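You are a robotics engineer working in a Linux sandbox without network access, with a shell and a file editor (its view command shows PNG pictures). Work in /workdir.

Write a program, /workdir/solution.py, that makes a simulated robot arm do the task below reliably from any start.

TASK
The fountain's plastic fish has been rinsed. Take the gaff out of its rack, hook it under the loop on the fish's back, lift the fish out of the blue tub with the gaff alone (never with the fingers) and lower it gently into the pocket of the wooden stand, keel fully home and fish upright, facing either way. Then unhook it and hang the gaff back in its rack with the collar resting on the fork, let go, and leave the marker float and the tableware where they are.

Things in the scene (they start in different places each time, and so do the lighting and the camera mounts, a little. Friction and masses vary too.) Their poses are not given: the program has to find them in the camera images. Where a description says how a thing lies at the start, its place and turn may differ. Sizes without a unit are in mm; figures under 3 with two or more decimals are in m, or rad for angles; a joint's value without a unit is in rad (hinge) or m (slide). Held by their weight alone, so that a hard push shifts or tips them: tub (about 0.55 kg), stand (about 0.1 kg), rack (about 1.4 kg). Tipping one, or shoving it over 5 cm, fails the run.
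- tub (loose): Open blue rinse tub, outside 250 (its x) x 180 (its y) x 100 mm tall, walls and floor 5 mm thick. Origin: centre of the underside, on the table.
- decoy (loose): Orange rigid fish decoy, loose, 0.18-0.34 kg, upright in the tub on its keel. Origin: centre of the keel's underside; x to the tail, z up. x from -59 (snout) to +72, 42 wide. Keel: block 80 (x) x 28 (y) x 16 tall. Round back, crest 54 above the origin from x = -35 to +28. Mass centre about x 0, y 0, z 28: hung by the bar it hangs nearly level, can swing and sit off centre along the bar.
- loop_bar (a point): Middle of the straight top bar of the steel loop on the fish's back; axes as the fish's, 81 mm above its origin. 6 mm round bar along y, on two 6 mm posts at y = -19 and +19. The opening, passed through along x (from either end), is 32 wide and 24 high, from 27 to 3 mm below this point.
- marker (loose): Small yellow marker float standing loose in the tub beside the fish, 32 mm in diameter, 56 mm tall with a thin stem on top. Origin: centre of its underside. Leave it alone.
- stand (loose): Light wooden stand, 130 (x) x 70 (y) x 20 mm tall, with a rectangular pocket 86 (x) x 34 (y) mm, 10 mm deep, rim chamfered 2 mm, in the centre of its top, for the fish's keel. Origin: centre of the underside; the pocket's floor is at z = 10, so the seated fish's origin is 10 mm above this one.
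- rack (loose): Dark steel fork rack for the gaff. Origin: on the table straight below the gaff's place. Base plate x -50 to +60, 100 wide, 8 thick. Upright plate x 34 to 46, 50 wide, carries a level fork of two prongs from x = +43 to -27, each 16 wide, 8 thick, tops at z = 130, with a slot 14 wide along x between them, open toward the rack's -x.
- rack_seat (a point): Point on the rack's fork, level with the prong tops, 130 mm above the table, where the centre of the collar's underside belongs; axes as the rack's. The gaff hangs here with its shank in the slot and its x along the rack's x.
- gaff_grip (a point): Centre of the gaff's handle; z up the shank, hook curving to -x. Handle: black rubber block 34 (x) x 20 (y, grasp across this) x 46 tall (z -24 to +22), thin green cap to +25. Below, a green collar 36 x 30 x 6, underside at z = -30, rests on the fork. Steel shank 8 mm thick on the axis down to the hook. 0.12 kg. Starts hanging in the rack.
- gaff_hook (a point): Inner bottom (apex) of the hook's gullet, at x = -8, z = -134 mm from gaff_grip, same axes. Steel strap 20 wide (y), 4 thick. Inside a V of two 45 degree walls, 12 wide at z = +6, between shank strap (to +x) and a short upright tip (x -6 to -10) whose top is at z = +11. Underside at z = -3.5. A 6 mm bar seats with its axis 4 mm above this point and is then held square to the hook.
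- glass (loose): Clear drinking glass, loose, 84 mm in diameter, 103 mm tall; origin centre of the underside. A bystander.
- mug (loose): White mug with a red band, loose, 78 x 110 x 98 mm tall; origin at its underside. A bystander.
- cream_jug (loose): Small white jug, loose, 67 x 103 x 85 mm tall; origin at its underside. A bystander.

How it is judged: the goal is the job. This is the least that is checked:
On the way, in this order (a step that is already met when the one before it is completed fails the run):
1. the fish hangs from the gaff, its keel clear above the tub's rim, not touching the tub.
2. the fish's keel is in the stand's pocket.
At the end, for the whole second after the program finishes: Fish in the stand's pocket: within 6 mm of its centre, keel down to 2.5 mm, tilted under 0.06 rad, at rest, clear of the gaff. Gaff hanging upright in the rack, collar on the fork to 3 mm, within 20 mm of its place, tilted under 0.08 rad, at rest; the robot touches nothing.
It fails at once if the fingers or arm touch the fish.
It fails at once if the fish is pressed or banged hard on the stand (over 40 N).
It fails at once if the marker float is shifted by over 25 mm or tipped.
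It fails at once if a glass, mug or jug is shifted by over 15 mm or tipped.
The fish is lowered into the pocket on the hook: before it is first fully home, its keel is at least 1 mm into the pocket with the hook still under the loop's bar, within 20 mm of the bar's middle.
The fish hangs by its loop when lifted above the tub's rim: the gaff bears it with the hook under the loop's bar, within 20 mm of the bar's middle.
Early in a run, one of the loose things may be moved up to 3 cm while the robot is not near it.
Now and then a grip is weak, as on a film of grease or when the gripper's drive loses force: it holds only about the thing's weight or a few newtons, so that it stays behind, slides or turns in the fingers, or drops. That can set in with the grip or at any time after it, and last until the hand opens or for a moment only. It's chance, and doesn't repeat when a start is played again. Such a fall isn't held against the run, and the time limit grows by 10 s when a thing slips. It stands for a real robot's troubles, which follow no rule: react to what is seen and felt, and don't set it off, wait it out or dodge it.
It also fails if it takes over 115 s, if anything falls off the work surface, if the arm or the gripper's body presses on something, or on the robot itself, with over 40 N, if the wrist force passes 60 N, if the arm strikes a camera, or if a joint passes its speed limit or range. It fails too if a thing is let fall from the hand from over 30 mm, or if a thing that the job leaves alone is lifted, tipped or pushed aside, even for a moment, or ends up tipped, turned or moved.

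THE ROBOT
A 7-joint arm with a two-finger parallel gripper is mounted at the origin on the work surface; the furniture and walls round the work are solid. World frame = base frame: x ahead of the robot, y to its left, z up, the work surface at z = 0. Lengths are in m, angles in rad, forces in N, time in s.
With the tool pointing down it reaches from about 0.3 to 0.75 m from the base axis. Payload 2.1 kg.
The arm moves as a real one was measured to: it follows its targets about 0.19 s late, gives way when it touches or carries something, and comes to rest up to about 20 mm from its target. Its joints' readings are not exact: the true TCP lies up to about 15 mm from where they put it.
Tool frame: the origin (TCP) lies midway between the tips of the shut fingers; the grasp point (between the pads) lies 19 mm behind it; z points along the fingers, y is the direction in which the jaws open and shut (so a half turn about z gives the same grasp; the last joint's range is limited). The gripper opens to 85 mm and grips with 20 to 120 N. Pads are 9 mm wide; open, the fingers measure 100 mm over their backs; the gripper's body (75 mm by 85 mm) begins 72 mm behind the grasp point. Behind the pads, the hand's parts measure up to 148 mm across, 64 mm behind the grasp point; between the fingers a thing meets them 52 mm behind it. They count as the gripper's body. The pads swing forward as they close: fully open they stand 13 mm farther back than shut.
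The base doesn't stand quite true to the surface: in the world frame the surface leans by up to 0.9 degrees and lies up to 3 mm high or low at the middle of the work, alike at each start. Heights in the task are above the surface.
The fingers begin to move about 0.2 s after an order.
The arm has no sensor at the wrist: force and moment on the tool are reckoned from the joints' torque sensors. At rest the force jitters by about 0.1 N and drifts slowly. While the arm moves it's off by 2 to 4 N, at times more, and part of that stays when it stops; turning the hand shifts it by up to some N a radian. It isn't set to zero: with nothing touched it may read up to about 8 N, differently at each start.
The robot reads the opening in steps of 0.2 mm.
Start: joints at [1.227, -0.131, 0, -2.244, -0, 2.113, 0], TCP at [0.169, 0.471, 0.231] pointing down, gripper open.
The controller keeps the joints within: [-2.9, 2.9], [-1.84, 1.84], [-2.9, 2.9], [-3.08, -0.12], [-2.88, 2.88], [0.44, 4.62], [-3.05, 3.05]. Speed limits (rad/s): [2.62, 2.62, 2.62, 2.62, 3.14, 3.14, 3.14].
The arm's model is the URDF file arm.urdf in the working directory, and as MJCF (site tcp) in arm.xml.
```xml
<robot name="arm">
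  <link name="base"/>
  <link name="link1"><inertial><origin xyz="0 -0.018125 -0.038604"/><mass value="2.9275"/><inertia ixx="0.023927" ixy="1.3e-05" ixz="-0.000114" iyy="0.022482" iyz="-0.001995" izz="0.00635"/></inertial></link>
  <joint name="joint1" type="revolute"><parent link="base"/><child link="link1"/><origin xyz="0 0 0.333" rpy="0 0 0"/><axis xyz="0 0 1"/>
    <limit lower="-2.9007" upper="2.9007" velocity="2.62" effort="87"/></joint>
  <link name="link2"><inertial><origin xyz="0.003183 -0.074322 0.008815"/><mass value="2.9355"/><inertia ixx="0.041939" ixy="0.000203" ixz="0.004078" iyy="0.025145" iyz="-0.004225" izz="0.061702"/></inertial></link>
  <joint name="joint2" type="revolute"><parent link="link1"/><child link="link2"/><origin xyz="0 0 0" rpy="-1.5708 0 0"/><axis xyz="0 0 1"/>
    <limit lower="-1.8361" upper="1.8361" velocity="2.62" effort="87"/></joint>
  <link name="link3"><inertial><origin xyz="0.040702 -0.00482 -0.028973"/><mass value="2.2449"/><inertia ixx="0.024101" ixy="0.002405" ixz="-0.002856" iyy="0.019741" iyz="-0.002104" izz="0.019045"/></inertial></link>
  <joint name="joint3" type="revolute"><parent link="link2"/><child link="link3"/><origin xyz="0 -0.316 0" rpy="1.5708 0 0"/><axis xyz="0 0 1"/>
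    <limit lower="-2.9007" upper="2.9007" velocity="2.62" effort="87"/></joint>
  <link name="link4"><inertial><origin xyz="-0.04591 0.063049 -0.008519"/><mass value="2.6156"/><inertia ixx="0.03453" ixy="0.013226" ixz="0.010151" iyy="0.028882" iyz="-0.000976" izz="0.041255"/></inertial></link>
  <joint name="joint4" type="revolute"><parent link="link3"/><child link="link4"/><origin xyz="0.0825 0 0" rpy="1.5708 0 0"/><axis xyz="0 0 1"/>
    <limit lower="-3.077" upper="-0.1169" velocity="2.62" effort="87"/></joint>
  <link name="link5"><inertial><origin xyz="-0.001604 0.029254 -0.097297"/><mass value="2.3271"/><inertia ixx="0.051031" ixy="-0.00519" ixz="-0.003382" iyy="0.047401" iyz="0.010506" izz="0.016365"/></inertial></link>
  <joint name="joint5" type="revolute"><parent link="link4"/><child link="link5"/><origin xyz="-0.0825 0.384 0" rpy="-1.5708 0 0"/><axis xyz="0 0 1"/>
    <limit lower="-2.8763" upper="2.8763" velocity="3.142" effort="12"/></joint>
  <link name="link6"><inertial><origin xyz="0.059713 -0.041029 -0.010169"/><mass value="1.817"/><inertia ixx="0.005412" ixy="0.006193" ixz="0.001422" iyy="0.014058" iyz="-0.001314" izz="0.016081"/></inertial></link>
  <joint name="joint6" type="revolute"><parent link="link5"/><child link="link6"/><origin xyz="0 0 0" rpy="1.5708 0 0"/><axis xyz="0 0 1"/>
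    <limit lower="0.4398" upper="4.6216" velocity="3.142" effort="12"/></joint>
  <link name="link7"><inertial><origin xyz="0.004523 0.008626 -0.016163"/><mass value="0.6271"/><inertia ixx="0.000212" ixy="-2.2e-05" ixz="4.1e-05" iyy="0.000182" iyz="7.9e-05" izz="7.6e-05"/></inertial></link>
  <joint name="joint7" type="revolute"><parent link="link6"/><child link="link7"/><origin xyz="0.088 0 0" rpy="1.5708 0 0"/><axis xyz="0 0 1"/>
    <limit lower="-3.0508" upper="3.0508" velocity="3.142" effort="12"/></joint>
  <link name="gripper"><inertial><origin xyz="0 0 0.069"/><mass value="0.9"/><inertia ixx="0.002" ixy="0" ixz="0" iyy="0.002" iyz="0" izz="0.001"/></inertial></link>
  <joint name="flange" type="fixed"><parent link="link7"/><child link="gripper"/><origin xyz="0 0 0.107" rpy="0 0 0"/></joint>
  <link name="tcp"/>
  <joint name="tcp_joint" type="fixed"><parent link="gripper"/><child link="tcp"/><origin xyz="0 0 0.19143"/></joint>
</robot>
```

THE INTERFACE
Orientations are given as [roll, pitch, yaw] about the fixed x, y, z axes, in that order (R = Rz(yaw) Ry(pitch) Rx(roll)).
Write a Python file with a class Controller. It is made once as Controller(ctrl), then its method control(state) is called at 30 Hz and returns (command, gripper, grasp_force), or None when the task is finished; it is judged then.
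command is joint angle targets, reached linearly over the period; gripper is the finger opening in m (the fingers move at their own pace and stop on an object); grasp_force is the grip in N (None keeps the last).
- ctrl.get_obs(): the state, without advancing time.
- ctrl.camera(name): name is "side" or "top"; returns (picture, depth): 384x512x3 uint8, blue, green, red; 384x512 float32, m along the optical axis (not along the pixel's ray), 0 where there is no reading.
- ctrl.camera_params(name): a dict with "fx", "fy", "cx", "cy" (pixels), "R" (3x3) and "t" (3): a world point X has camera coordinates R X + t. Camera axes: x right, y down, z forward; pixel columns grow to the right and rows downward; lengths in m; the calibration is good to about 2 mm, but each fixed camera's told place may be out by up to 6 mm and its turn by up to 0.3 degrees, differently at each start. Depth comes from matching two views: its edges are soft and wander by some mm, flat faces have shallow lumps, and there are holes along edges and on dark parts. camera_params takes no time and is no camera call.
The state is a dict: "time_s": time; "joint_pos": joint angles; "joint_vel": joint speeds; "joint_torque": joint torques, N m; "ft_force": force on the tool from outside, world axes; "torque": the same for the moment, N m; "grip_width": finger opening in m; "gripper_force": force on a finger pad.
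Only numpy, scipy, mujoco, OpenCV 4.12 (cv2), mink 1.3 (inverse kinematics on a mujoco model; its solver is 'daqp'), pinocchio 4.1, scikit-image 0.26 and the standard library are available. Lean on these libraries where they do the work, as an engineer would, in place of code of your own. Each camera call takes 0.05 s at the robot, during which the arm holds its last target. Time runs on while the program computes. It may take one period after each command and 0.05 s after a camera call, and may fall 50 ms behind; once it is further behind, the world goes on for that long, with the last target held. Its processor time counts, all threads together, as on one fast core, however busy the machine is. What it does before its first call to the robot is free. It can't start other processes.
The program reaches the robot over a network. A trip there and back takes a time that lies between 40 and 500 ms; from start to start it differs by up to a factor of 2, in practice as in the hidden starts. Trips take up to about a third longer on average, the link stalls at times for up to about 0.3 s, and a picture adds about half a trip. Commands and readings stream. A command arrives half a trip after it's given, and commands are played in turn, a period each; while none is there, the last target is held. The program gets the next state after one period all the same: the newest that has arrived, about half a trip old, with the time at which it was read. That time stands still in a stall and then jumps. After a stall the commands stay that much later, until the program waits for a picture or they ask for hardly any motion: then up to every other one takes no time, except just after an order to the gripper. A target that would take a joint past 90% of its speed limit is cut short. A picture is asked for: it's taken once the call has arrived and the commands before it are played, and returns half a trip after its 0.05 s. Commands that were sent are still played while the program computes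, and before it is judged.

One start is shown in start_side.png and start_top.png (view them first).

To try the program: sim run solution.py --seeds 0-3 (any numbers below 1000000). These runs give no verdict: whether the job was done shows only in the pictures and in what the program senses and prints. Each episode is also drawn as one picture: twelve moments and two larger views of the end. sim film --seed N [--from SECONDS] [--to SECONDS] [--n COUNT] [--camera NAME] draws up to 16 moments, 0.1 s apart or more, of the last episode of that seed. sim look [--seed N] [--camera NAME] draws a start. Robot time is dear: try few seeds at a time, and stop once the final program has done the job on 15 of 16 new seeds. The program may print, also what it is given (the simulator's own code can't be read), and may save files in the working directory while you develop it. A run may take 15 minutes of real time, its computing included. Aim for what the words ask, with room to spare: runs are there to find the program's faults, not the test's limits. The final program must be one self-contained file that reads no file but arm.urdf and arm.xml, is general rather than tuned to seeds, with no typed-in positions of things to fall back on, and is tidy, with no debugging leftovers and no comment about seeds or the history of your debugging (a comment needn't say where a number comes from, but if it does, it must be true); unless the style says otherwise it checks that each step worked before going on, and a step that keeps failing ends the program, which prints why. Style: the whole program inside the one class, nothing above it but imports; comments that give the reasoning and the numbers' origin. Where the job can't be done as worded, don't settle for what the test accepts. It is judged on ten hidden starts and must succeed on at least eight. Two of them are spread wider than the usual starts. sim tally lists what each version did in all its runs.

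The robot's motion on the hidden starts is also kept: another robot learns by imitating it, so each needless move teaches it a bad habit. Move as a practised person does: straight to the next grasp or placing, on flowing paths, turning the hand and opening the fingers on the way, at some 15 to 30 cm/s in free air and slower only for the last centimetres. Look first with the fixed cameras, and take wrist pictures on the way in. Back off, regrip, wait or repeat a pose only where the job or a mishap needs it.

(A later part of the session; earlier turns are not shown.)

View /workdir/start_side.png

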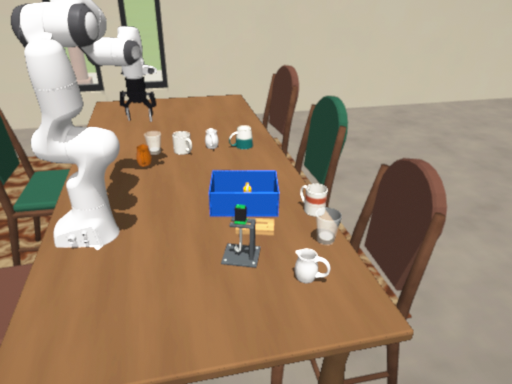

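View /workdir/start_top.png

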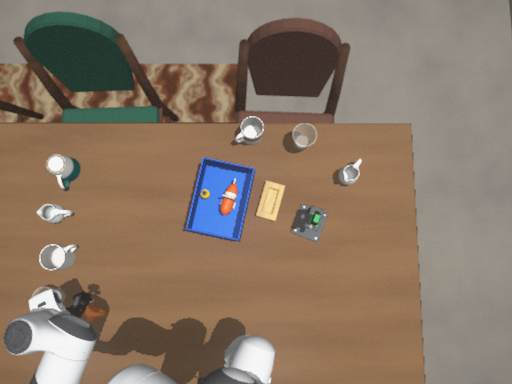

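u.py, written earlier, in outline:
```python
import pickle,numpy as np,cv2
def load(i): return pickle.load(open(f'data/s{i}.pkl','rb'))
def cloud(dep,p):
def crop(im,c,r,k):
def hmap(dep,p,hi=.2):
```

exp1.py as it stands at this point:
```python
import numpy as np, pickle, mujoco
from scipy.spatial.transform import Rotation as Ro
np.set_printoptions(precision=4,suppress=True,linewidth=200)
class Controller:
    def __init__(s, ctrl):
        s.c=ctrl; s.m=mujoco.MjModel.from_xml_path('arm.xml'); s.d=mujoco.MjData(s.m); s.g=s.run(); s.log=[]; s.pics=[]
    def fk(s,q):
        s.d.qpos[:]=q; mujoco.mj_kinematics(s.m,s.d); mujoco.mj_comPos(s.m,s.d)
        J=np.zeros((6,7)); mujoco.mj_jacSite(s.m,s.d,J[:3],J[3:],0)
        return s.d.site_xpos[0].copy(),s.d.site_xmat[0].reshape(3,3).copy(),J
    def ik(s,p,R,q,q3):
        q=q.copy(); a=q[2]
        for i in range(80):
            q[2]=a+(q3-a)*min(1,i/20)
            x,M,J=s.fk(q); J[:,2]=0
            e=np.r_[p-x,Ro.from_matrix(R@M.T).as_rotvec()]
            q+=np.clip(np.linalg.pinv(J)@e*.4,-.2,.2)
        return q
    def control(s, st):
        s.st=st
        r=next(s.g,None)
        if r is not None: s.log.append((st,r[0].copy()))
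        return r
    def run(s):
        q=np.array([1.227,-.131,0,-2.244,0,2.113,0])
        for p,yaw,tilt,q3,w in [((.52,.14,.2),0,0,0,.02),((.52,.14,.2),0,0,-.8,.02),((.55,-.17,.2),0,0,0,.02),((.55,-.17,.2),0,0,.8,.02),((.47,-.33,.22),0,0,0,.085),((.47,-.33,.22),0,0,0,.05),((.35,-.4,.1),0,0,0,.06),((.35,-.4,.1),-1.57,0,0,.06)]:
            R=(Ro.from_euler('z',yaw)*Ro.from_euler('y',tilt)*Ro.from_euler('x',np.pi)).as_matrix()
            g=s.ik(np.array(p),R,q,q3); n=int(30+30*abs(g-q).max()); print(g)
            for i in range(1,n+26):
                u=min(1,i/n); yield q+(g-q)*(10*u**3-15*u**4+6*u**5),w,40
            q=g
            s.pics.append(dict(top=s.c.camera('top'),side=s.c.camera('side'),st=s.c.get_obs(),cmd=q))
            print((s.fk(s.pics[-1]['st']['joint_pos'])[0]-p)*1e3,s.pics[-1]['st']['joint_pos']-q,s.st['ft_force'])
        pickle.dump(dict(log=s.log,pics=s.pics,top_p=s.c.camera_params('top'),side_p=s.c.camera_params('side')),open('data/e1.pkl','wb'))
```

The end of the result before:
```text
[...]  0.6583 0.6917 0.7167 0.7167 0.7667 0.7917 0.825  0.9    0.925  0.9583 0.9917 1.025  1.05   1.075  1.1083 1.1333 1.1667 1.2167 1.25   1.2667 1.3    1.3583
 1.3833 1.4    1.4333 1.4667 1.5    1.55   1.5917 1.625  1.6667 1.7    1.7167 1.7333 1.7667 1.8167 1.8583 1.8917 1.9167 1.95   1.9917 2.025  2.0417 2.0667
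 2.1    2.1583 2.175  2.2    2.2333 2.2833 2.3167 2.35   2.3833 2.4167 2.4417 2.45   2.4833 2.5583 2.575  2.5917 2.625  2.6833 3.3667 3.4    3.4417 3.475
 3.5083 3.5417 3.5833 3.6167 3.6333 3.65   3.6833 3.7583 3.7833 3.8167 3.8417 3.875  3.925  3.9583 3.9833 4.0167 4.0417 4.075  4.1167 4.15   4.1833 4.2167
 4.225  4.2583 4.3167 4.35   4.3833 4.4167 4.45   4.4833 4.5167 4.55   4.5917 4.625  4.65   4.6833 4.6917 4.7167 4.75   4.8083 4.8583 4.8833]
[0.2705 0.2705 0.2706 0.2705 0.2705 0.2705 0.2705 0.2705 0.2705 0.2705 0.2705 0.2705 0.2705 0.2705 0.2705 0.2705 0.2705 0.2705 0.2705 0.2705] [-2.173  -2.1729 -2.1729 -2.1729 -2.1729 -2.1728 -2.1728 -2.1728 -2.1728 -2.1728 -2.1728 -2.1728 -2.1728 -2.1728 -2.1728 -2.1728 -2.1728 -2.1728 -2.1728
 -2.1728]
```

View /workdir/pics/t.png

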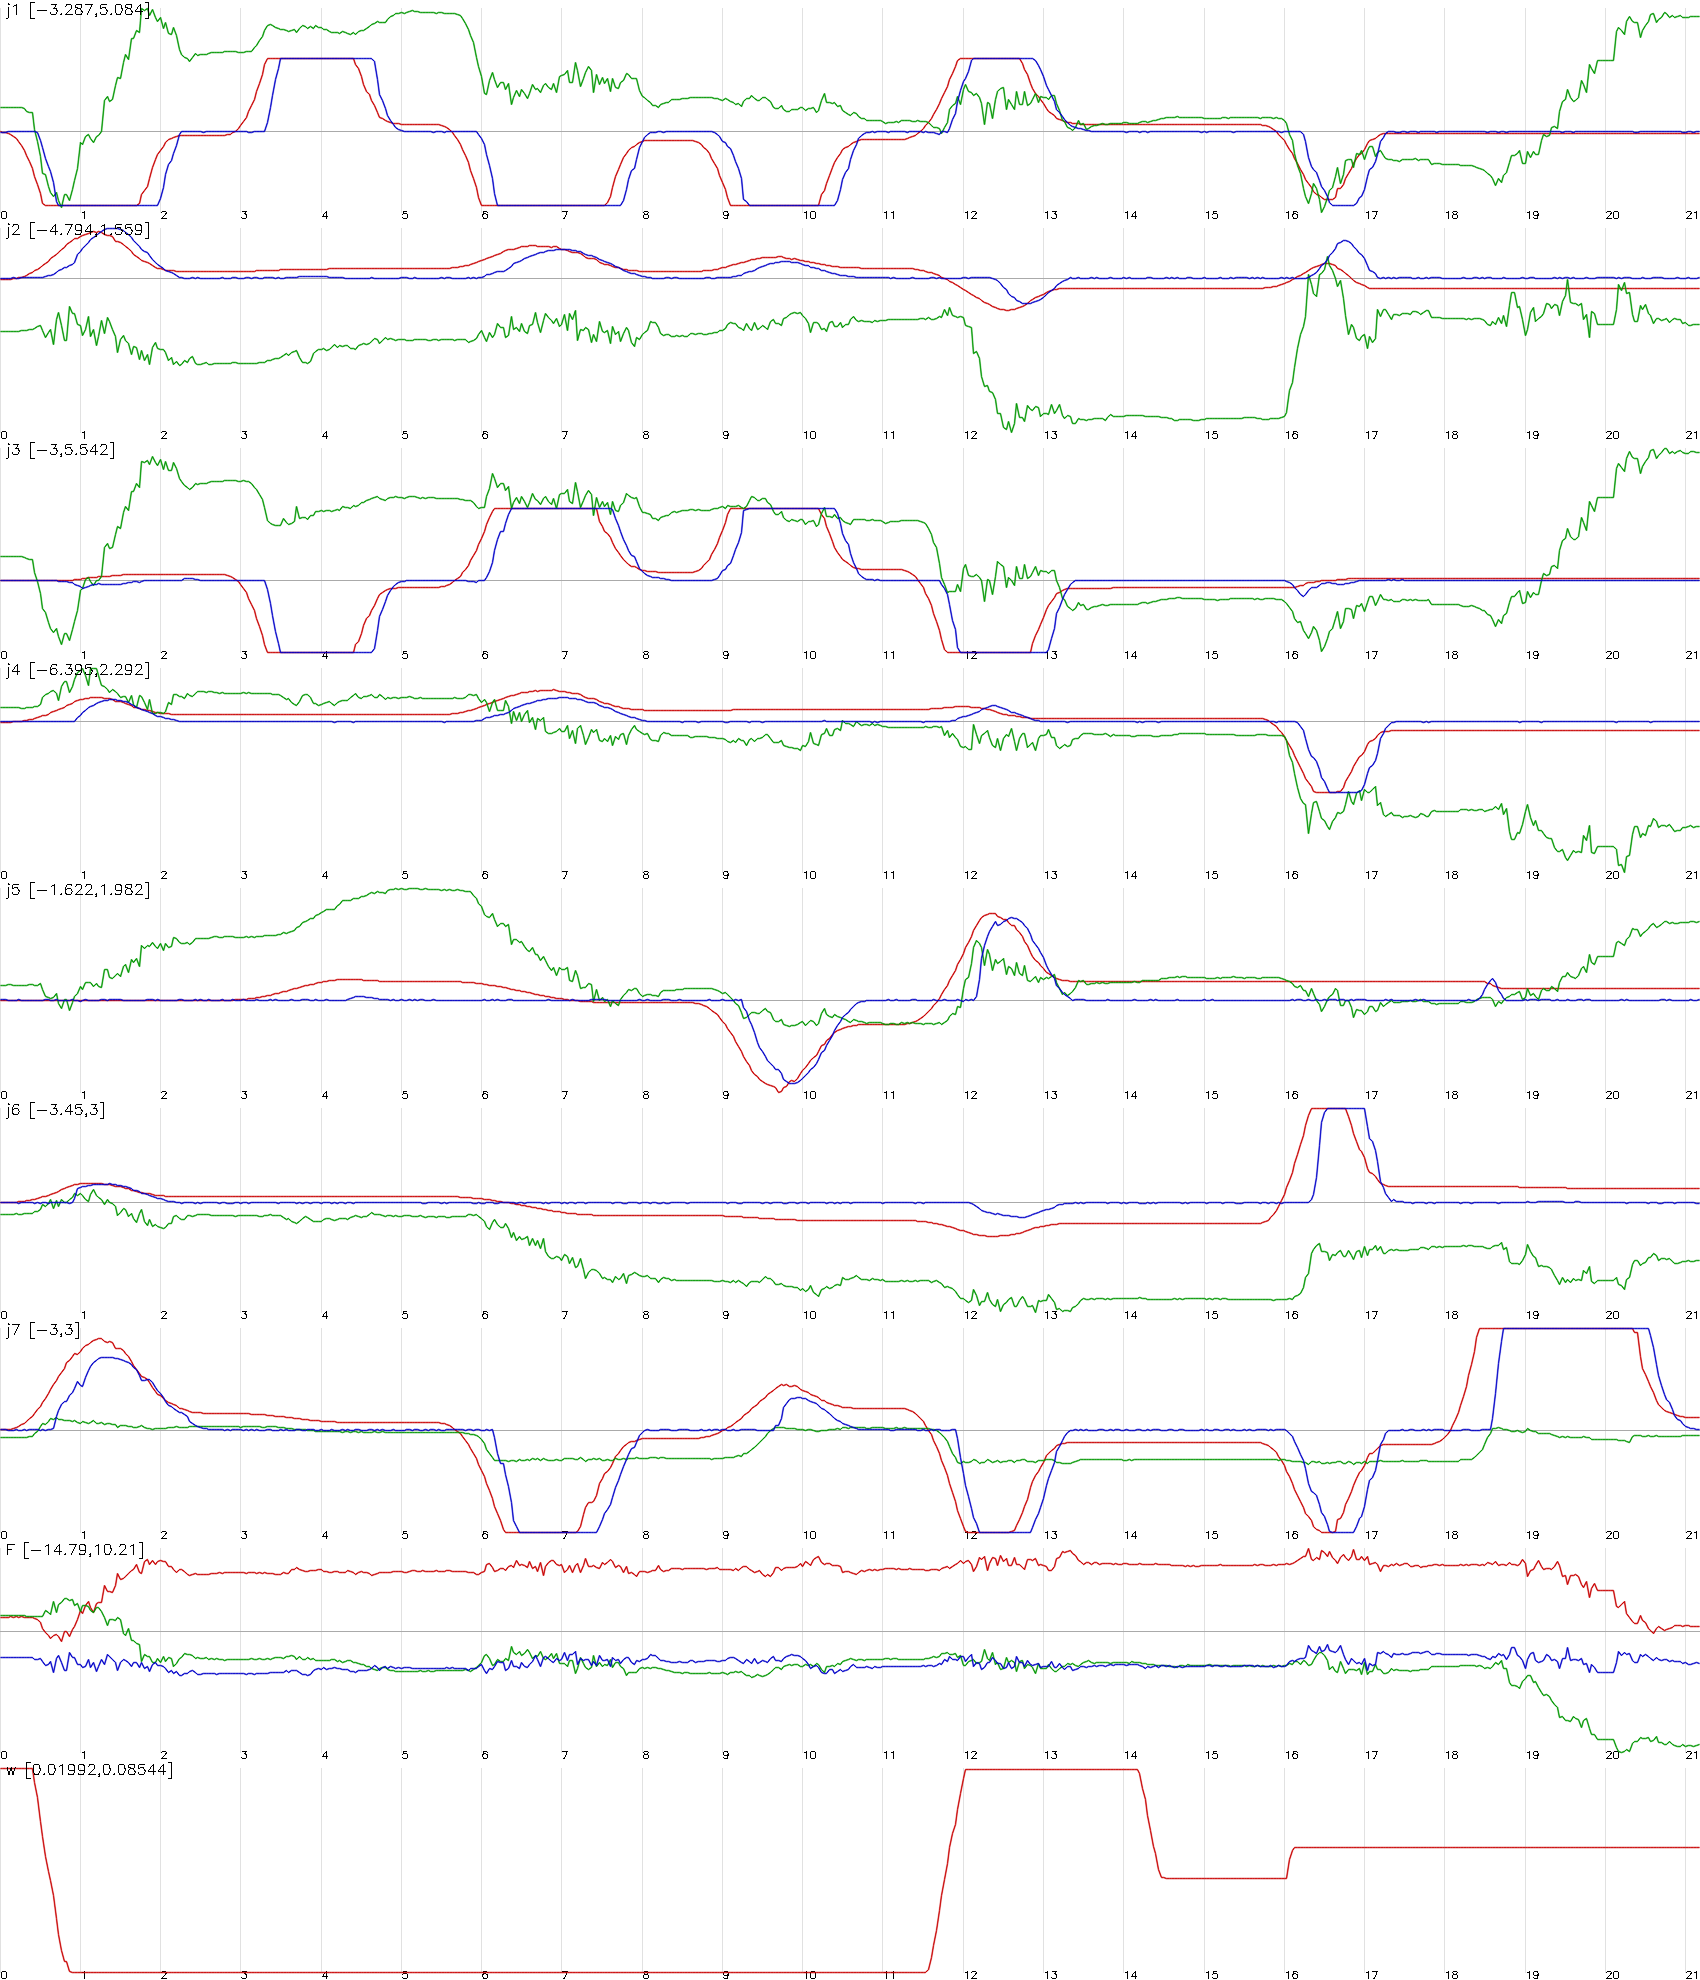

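```bash
cd /workdir; python - <<'E'
s=open('exp1.py').read()
s=s[:s.index('    def run')]+'''    def run(s):
        q=np.array([1.227,-.131,0,-2.244,0,2.113,0])
        def pic(): s.pics.append(dict(top=s.c.camera('top'),side=s.c.camera('side'),st=s.c.get_obs(),k=len(s.log)))
        pic()
        for k,(p,yaw,w) in enumerate([((.6,.2,.22),.3,.02),((.45,.12,.22),-.3,.02),((.5,0,.3),0,.02),((.62,-.15,.25),.3,.05),((.56,-.4,.25),-.3,.05),((.45,-.33,.25),.3,.05),((.5,-.1,.25),0,.02),((.45,.12,.22),-.3,.02)]):
            R=(Ro.from_euler('z',yaw)*Ro.from_euler('x',np.pi)).as_matrix()
            g=s.ik(np.array(p),R,q,0); n=int(25+30*abs(g-q).max())
            for i in range(1,n+12):
                u=min(1,i/n); yield q+(g-q)*(10*u**3-15*u**4+6*u**5),w,40
            q=g; pic()
            if k==2:
                for i in range(480):
                    t=i/30; a=np.sin(np.pi*t/16)**2
                    yield q+a*np.array([.12,.07,.12,.1,.15,.15,.2])*np.sin(t*np.array([1.3,1.9,1.6,1.1,2.1,1.45,1.75])),w,40
        pickle.dump(dict(log=s.log,pics=s.pics,top_p=s.c.camera_params('top'),side_p=s.c.camera_params('side')),open('data/e2_%.5f.pkl'%s.c.camera_params('top')['t'][0],'wb'))
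'''
open('exp2.py','w').write(s)
E
sim run exp2.py --seeds 1-2; mv data/e2_-0.01998.pkl data/e2_1.pkl;  mv data/e2_-0.00863.pkl data/e2_2.pkl
cat > idn.py <<'E'
from u import *
import mujoco
from scipy.optimize import least_squares
from scipy.signal import savgol_filter
m=mujoco.MjModel.from_xml_path('arm.xml');D=mujoco.MjData(m)
for sd in(1,2):
    d=pickle.load(open(f'data/e2_{sd}.pkl','rb'));k0=d['pics'][3]['k'];L=d['log'][k0+1:k0+480]
    g=lambda k:np.array([l[0][k] for l in L]);t=g('time_s');c=np.array([l[1] for l in L])
    k=np.arange(len(t))/30; off=t-k; print(np.percentile(off-off.max(),[0,5,50,95]))
    t=t-np.median(off); tu,iu=np.unique(t,return_index=True);q=g('joint_pos')[iu];v=g('joint_vel')[iu]
    I=lambda x,xs,y:np.stack([np.interp(x,xs,y[:,j]) for j in range(7)],1)
    a=I(tu,k,savgol_filter(I(k,tu,v),7,2,deriv=1,delta=1/30,axis=0))
    Js=[];T=[];JF=[]
    for qq,vv,aa in zip(q,v,a):
        D.qpos[:]=qq;D.qvel[:]=0;mujoco.mj_forward(m,D);J=np.zeros((6,7));mujoco.mj_jacSite(m,D,J[:3],J[3:],0);Js.append(J)
        J=np.zeros((6,7));mujoco.mj_jacBody(m,D,J[:3],J[3:],8);JF.append(J)
        r=np.zeros(7);mujoco.mj_mulM(m,D,r,aa.copy());T.append(r)
    Js=np.array(Js);T=np.array(T);JF=np.array(JF);w=abs(v)>.01
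    def res(x,full=False):
        Kq,Dq,F,B=x[:28].reshape(4,7);kt,kr,dt,dr,lag,al=x[28:]
        J=JF+al*(Js-JF);e=I(tu-lag,k,c)-q
        f=np.einsum('nij,nj->ni',J,e)*np.repeat([kt,kr],3)-np.einsum('nij,nj->ni',J,v)*np.repeat([dt,dr],3)
        r=Kq*e+np.einsum('nij,ni->nj',J,f)-Dq*v-T
        if full: return r
        return ((r-B-F*np.sign(v))/Kq*30)[w]
    x=least_squares(res,np.r_[40,30,50,25,35,25,10,4,6,5,5,3,2,1,1,1,1,1,.7,.4,.25,np.zeros(7),400,15,37,2,.15,0],loss='soft_l1',f_scale=.1,x_scale='jac').x
    print(x[:28].reshape(4,7),x[28:],res(x).std())
    r=res(x,1)
    plot([(f'j{j+1}',[(tu,r[:,j]),(tu,np.clip(v[:,j]*10,-1,1))]) for j in range(7)])
E
python idn.py
```

View /workdir/pics/t.png

```text
seed 1: ran (38.22 s)
  peaks (forces smoothed over 0.04 s; joint_speed as a share of its limit): {'wrist_N': 1.75, 'joint_speed': 0.37}
seed 2: ran (37.5 s, 0.07 s of it while the program computed)
  peaks (forces smoothed over 0.04 s; joint_speed as a share of its limit): {'wrist_N': 1.75, 'joint_speed': 0.37}
seed 1 drawn, picture: /workdir/pics/film_11_1.png
seed 2 drawn, picture: /workdir/pics/film_11_2.png
2 run
[-0.0667 -0.0583 -0.0167 -0.    ]
[[43.1893 34.2149 54.1082 31.4622 61.4522 26.2464 12.8594]
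 [ 5.4153  8.4963  5.835   6.7619  5.7611  1.7806  1.4281]
 [ 0.7906  1.1755  0.7392  1.1387  1.087   0.9012  0.5326]
 [-0.0519 -1.3407  0.0767  0.8605  0.1054  0.0112  0.1183]] [447.146   17.006   34.332    1.9855   0.3709  -0.0028] 0.06623284756502691
[-0.1583 -0.0509 -0.0167 -0.0001]
[[ 54.9635  42.0016  65.7733  45.0384 102.4988  32.8185  15.3039]
 [  6.9694  10.082    6.6003  10.1257   8.7846   2.5429   1.5597]
 [  0.9735   1.3562   0.9159   1.2921   1.8748   1.1452   0.6892]
 [ -0.0607  -1.3949   0.1001   0.8977   0.1714   0.0025   0.1429]] [419.7762  22.0184  26.5155   2.4191   0.3894  -0.0081] 0.08722882531791482
```

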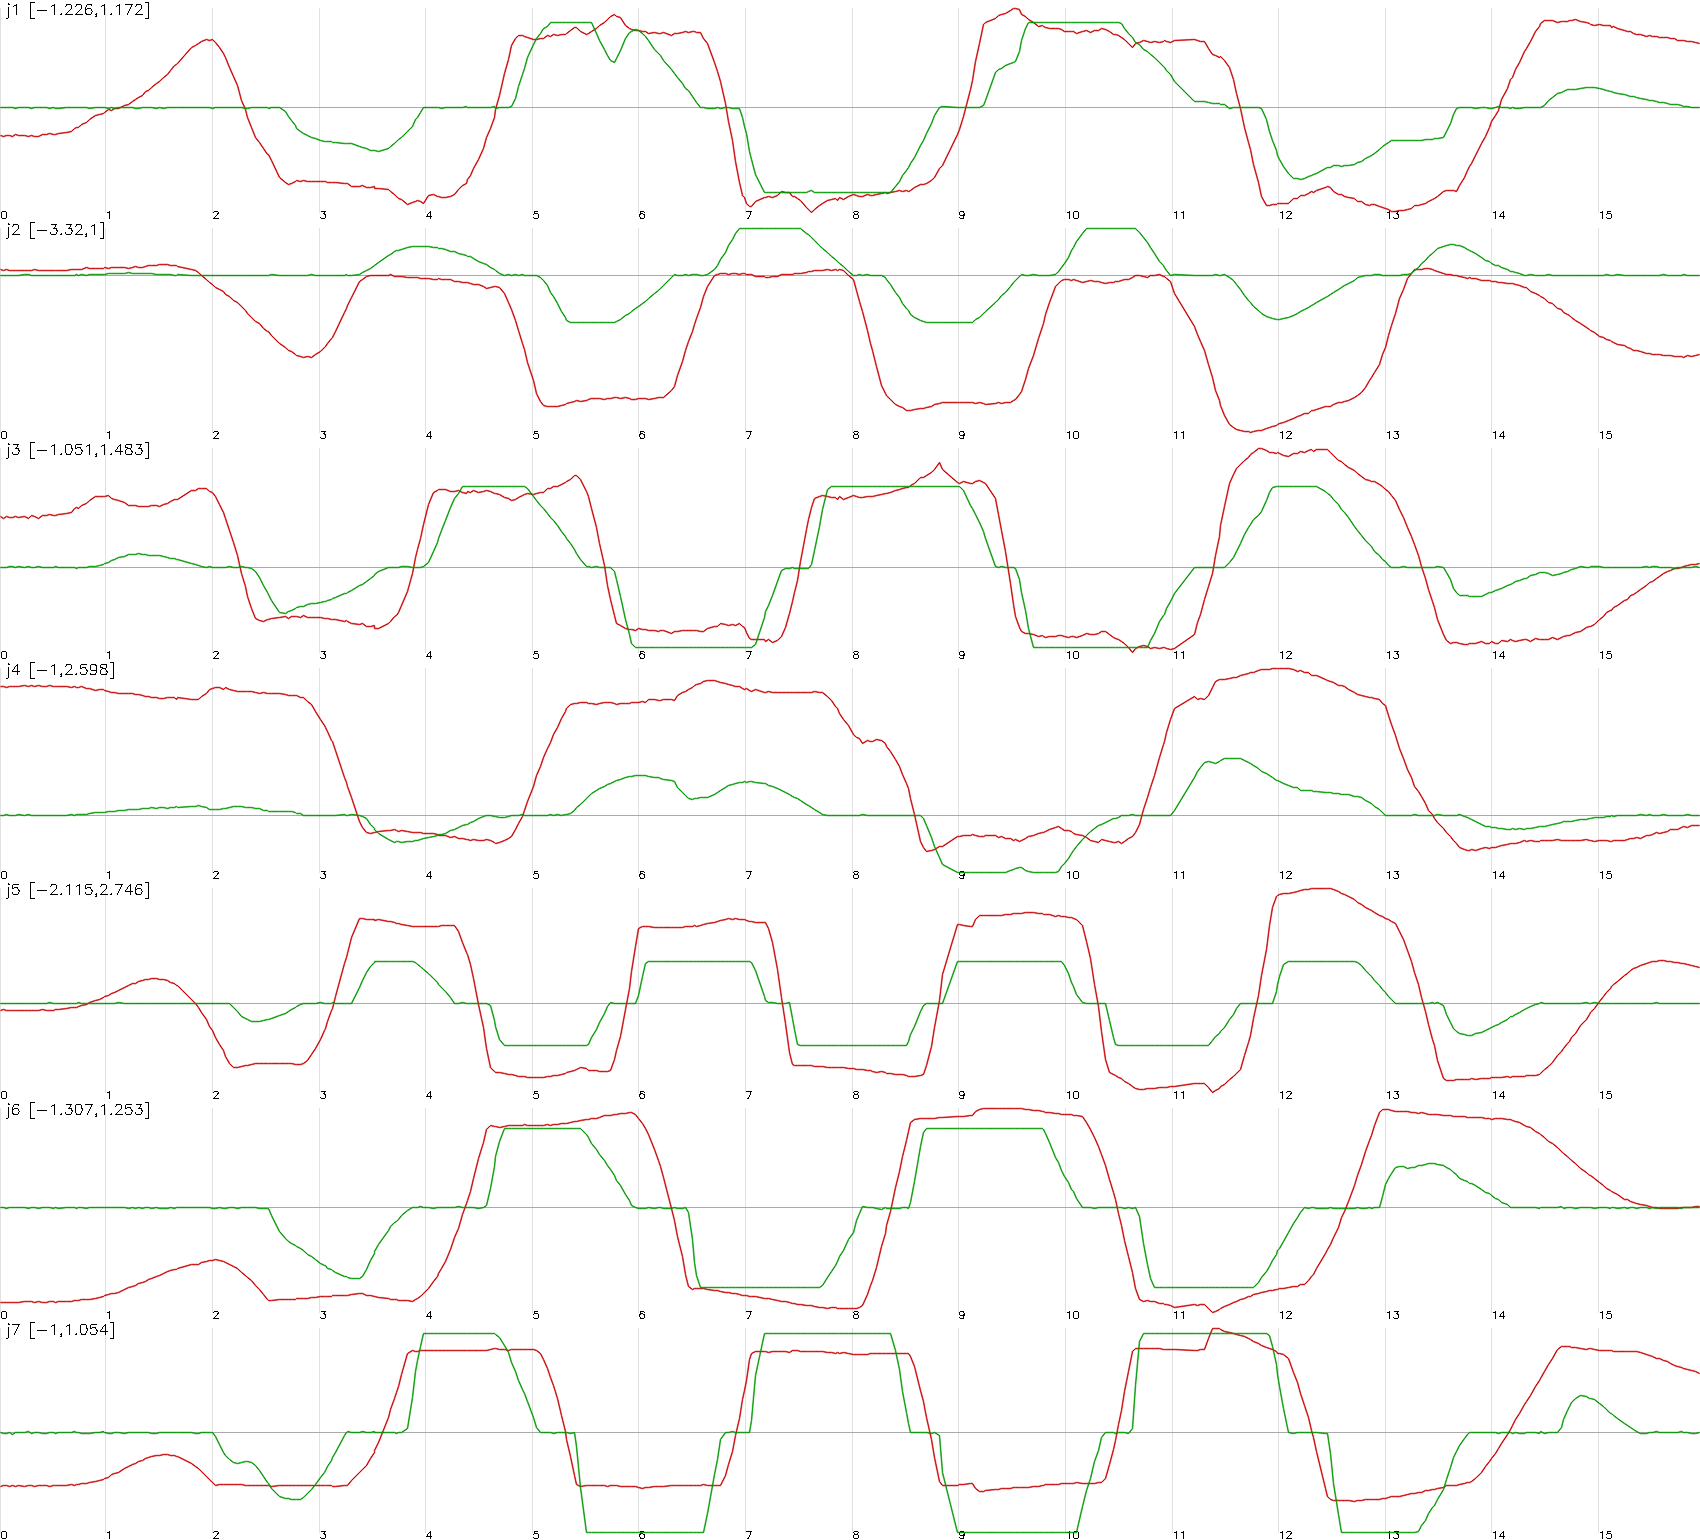

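```bash
cd /workdir; cat > idn.py <<'E'
from u import *
import mujoco,sys
from scipy.optimize import least_squares
from scipy.signal import savgol_filter
m=mujoco.MjModel.from_xml_path('arm.xml');D=mujoco.MjData(m)
I=lambda x,xs,y:np.stack([np.interp(x,xs,y[:,j]) for j in range(7)],1)
for sd in(1,2):
  d=pickle.load(open(f'data/e2_{sd}.pkl','rb'));segs=[];nl=0
  for p0,p1 in zip(d['pics'],d['pics'][1:]):
    L=d['log'][p0['k']+1:p1['k']]
    g=lambda k:np.array([l[0][k] for l in L]);t=g('time_s');c=np.array([l[1] for l in L])
    k=np.arange(len(t))/30; off=t-k
    t=t-np.median(off); tu,iu=np.unique(t,return_index=True);q=g('joint_pos')[iu];v=g('joint_vel')[iu]
    a=I(tu,k,savgol_filter(I(k,tu,v),5,2,deriv=1,delta=1/30,axis=0))
    T=[];JF=[];G=[]
    for qq,vv,aa in zip(q,v,a):
        D.qpos[:]=qq;D.qvel[:]=0;mujoco.mj_forward(m,D);G.append(D.qfrc_bias.copy())
        J=np.zeros((6,7));mujoco.mj_jacBody(m,D,J[:3],J[3:],8);JF.append(J)
        r=np.zeros(7);mujoco.mj_mulM(m,D,r,aa.copy());T.append(r)
    n=int(k[-1]*2)+1
    segs.append((tu,k,c,q,v,np.array(T),np.array(JF),np.array(G),slice(nl,nl+n),np.linspace(0,k[-1],n)));nl+=n
  Kq=np.array([40,30,50,25,35,25,10.])
  def res(x,full=False):
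    Dq,F,B,FG=x[:28].reshape(4,7);kt,kr,dt,dr,gs,ms=x[28:34];R=[]
    for tu,k,c,q,v,T,J,G,sl,kn in segs:
        e=I(tu-np.interp(tu,kn,x[34:][sl]),k,c)-q
        f=np.einsum('nij,nj->ni',J,e)*np.repeat([kt,kr],3)-np.einsum('nij,nj->ni',J,v)*np.repeat([dt,dr],3)
        f[:,2]-=ms
        r=Kq*e+np.einsum('nij,ni->nj',J,f)-Dq*v-T-B-gs*G
        R.append(r if full else (r-(F+FG*abs(G))*np.sign(v))[abs(v)>.01])
        if not full: R.append(np.diff(x[34:][sl]))
    return np.concatenate(R if full else R+[FG])
  x=least_squares(res,np.r_[4,6,5,5,3,2,1,1,1,1,1,.7,.4,.25,np.zeros(14),400,15,37,2,0,0,np.full(nl,.35)],loss='soft_l1',f_scale=.05,x_scale='jac',max_nfev=60).x
  print(x[:28].reshape(4,7),x[28:34],np.median(abs(res(x))));print(x[34:].round(2))
  r=res(x,1)
  plot([(f'j{j+1}',[(np.arange(len(r))/30,r[:,j])]) for j in range(7)])
E
python idn.py
```

View /workdir/pics/t.png

```text
[[ 4.8552  6.0045  5.0998  5.2797  3.1622  1.9523  0.9414]
 [ 0.7711  0.7784  0.7363  0.2583  0.7155  0.7799  0.451 ]
 [-0.0247  0.9916  0.0889 -1.3617  0.0613 -0.3731  0.0998]
 [-0.      0.0137 -0.0105  0.0307 -0.0041  0.023   0.0007]] [395.7736  14.0665  35.2359   1.7864   0.0042   4.1615] 0.01793554839222644
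[0.27 0.33 0.34 0.34 0.34 0.35 0.36 0.36 0.38 0.36 0.37 0.37 0.37 0.33 0.33 0.33 0.35 0.36 0.35 0.35 0.35 0.35 0.35 0.35 0.35 0.37 0.36 0.37 0.37 0.37 0.37
 0.37 0.36 0.36 0.37 0.37 0.37 0.37 0.37 0.36 0.37 0.36 0.36 0.37 0.36 0.34 0.34 0.35 0.35 0.33 0.35 0.35 0.35 0.35 0.35 0.36 0.37 0.29 0.32 0.32 0.33 0.33
 0.3  0.32 0.36]
[[ 4.7863  5.8452  5.0922  5.1916  3.1498  1.9412  0.928 ]
 [ 0.7749  0.7506  0.7325  0.1633  0.7169  0.7984  0.4496]
 [-0.0258  1.0898  0.0867 -1.4521  0.0615 -0.3947  0.0983]
 [-0.      0.015  -0.0111  0.0348 -0.0123  0.0134  0.0001]] [394.8919  13.7419  34.7275   1.7136   0.0024   4.4415] 0.019791925548231504
[0.29 0.3  0.31 0.31 0.31 0.28 0.27 0.3  0.31 0.26 0.28 0.31 0.3  0.29 0.29 0.29 0.29 0.37 0.37 0.38 0.37 0.37 0.38 0.38 0.37 0.38 0.37 0.37 0.38 0.38 0.37
 0.38 0.38 0.38 0.38 0.39 0.42 0.42 0.42 0.42 0.42 0.41 0.41 0.42 0.39 0.29 0.31 0.32 0.39 0.42 0.42 0.43 0.43 0.32 0.28 0.31 0.36 0.21 0.31 0.31 0.32 0.34
 0.28 0.36 0.38]
```

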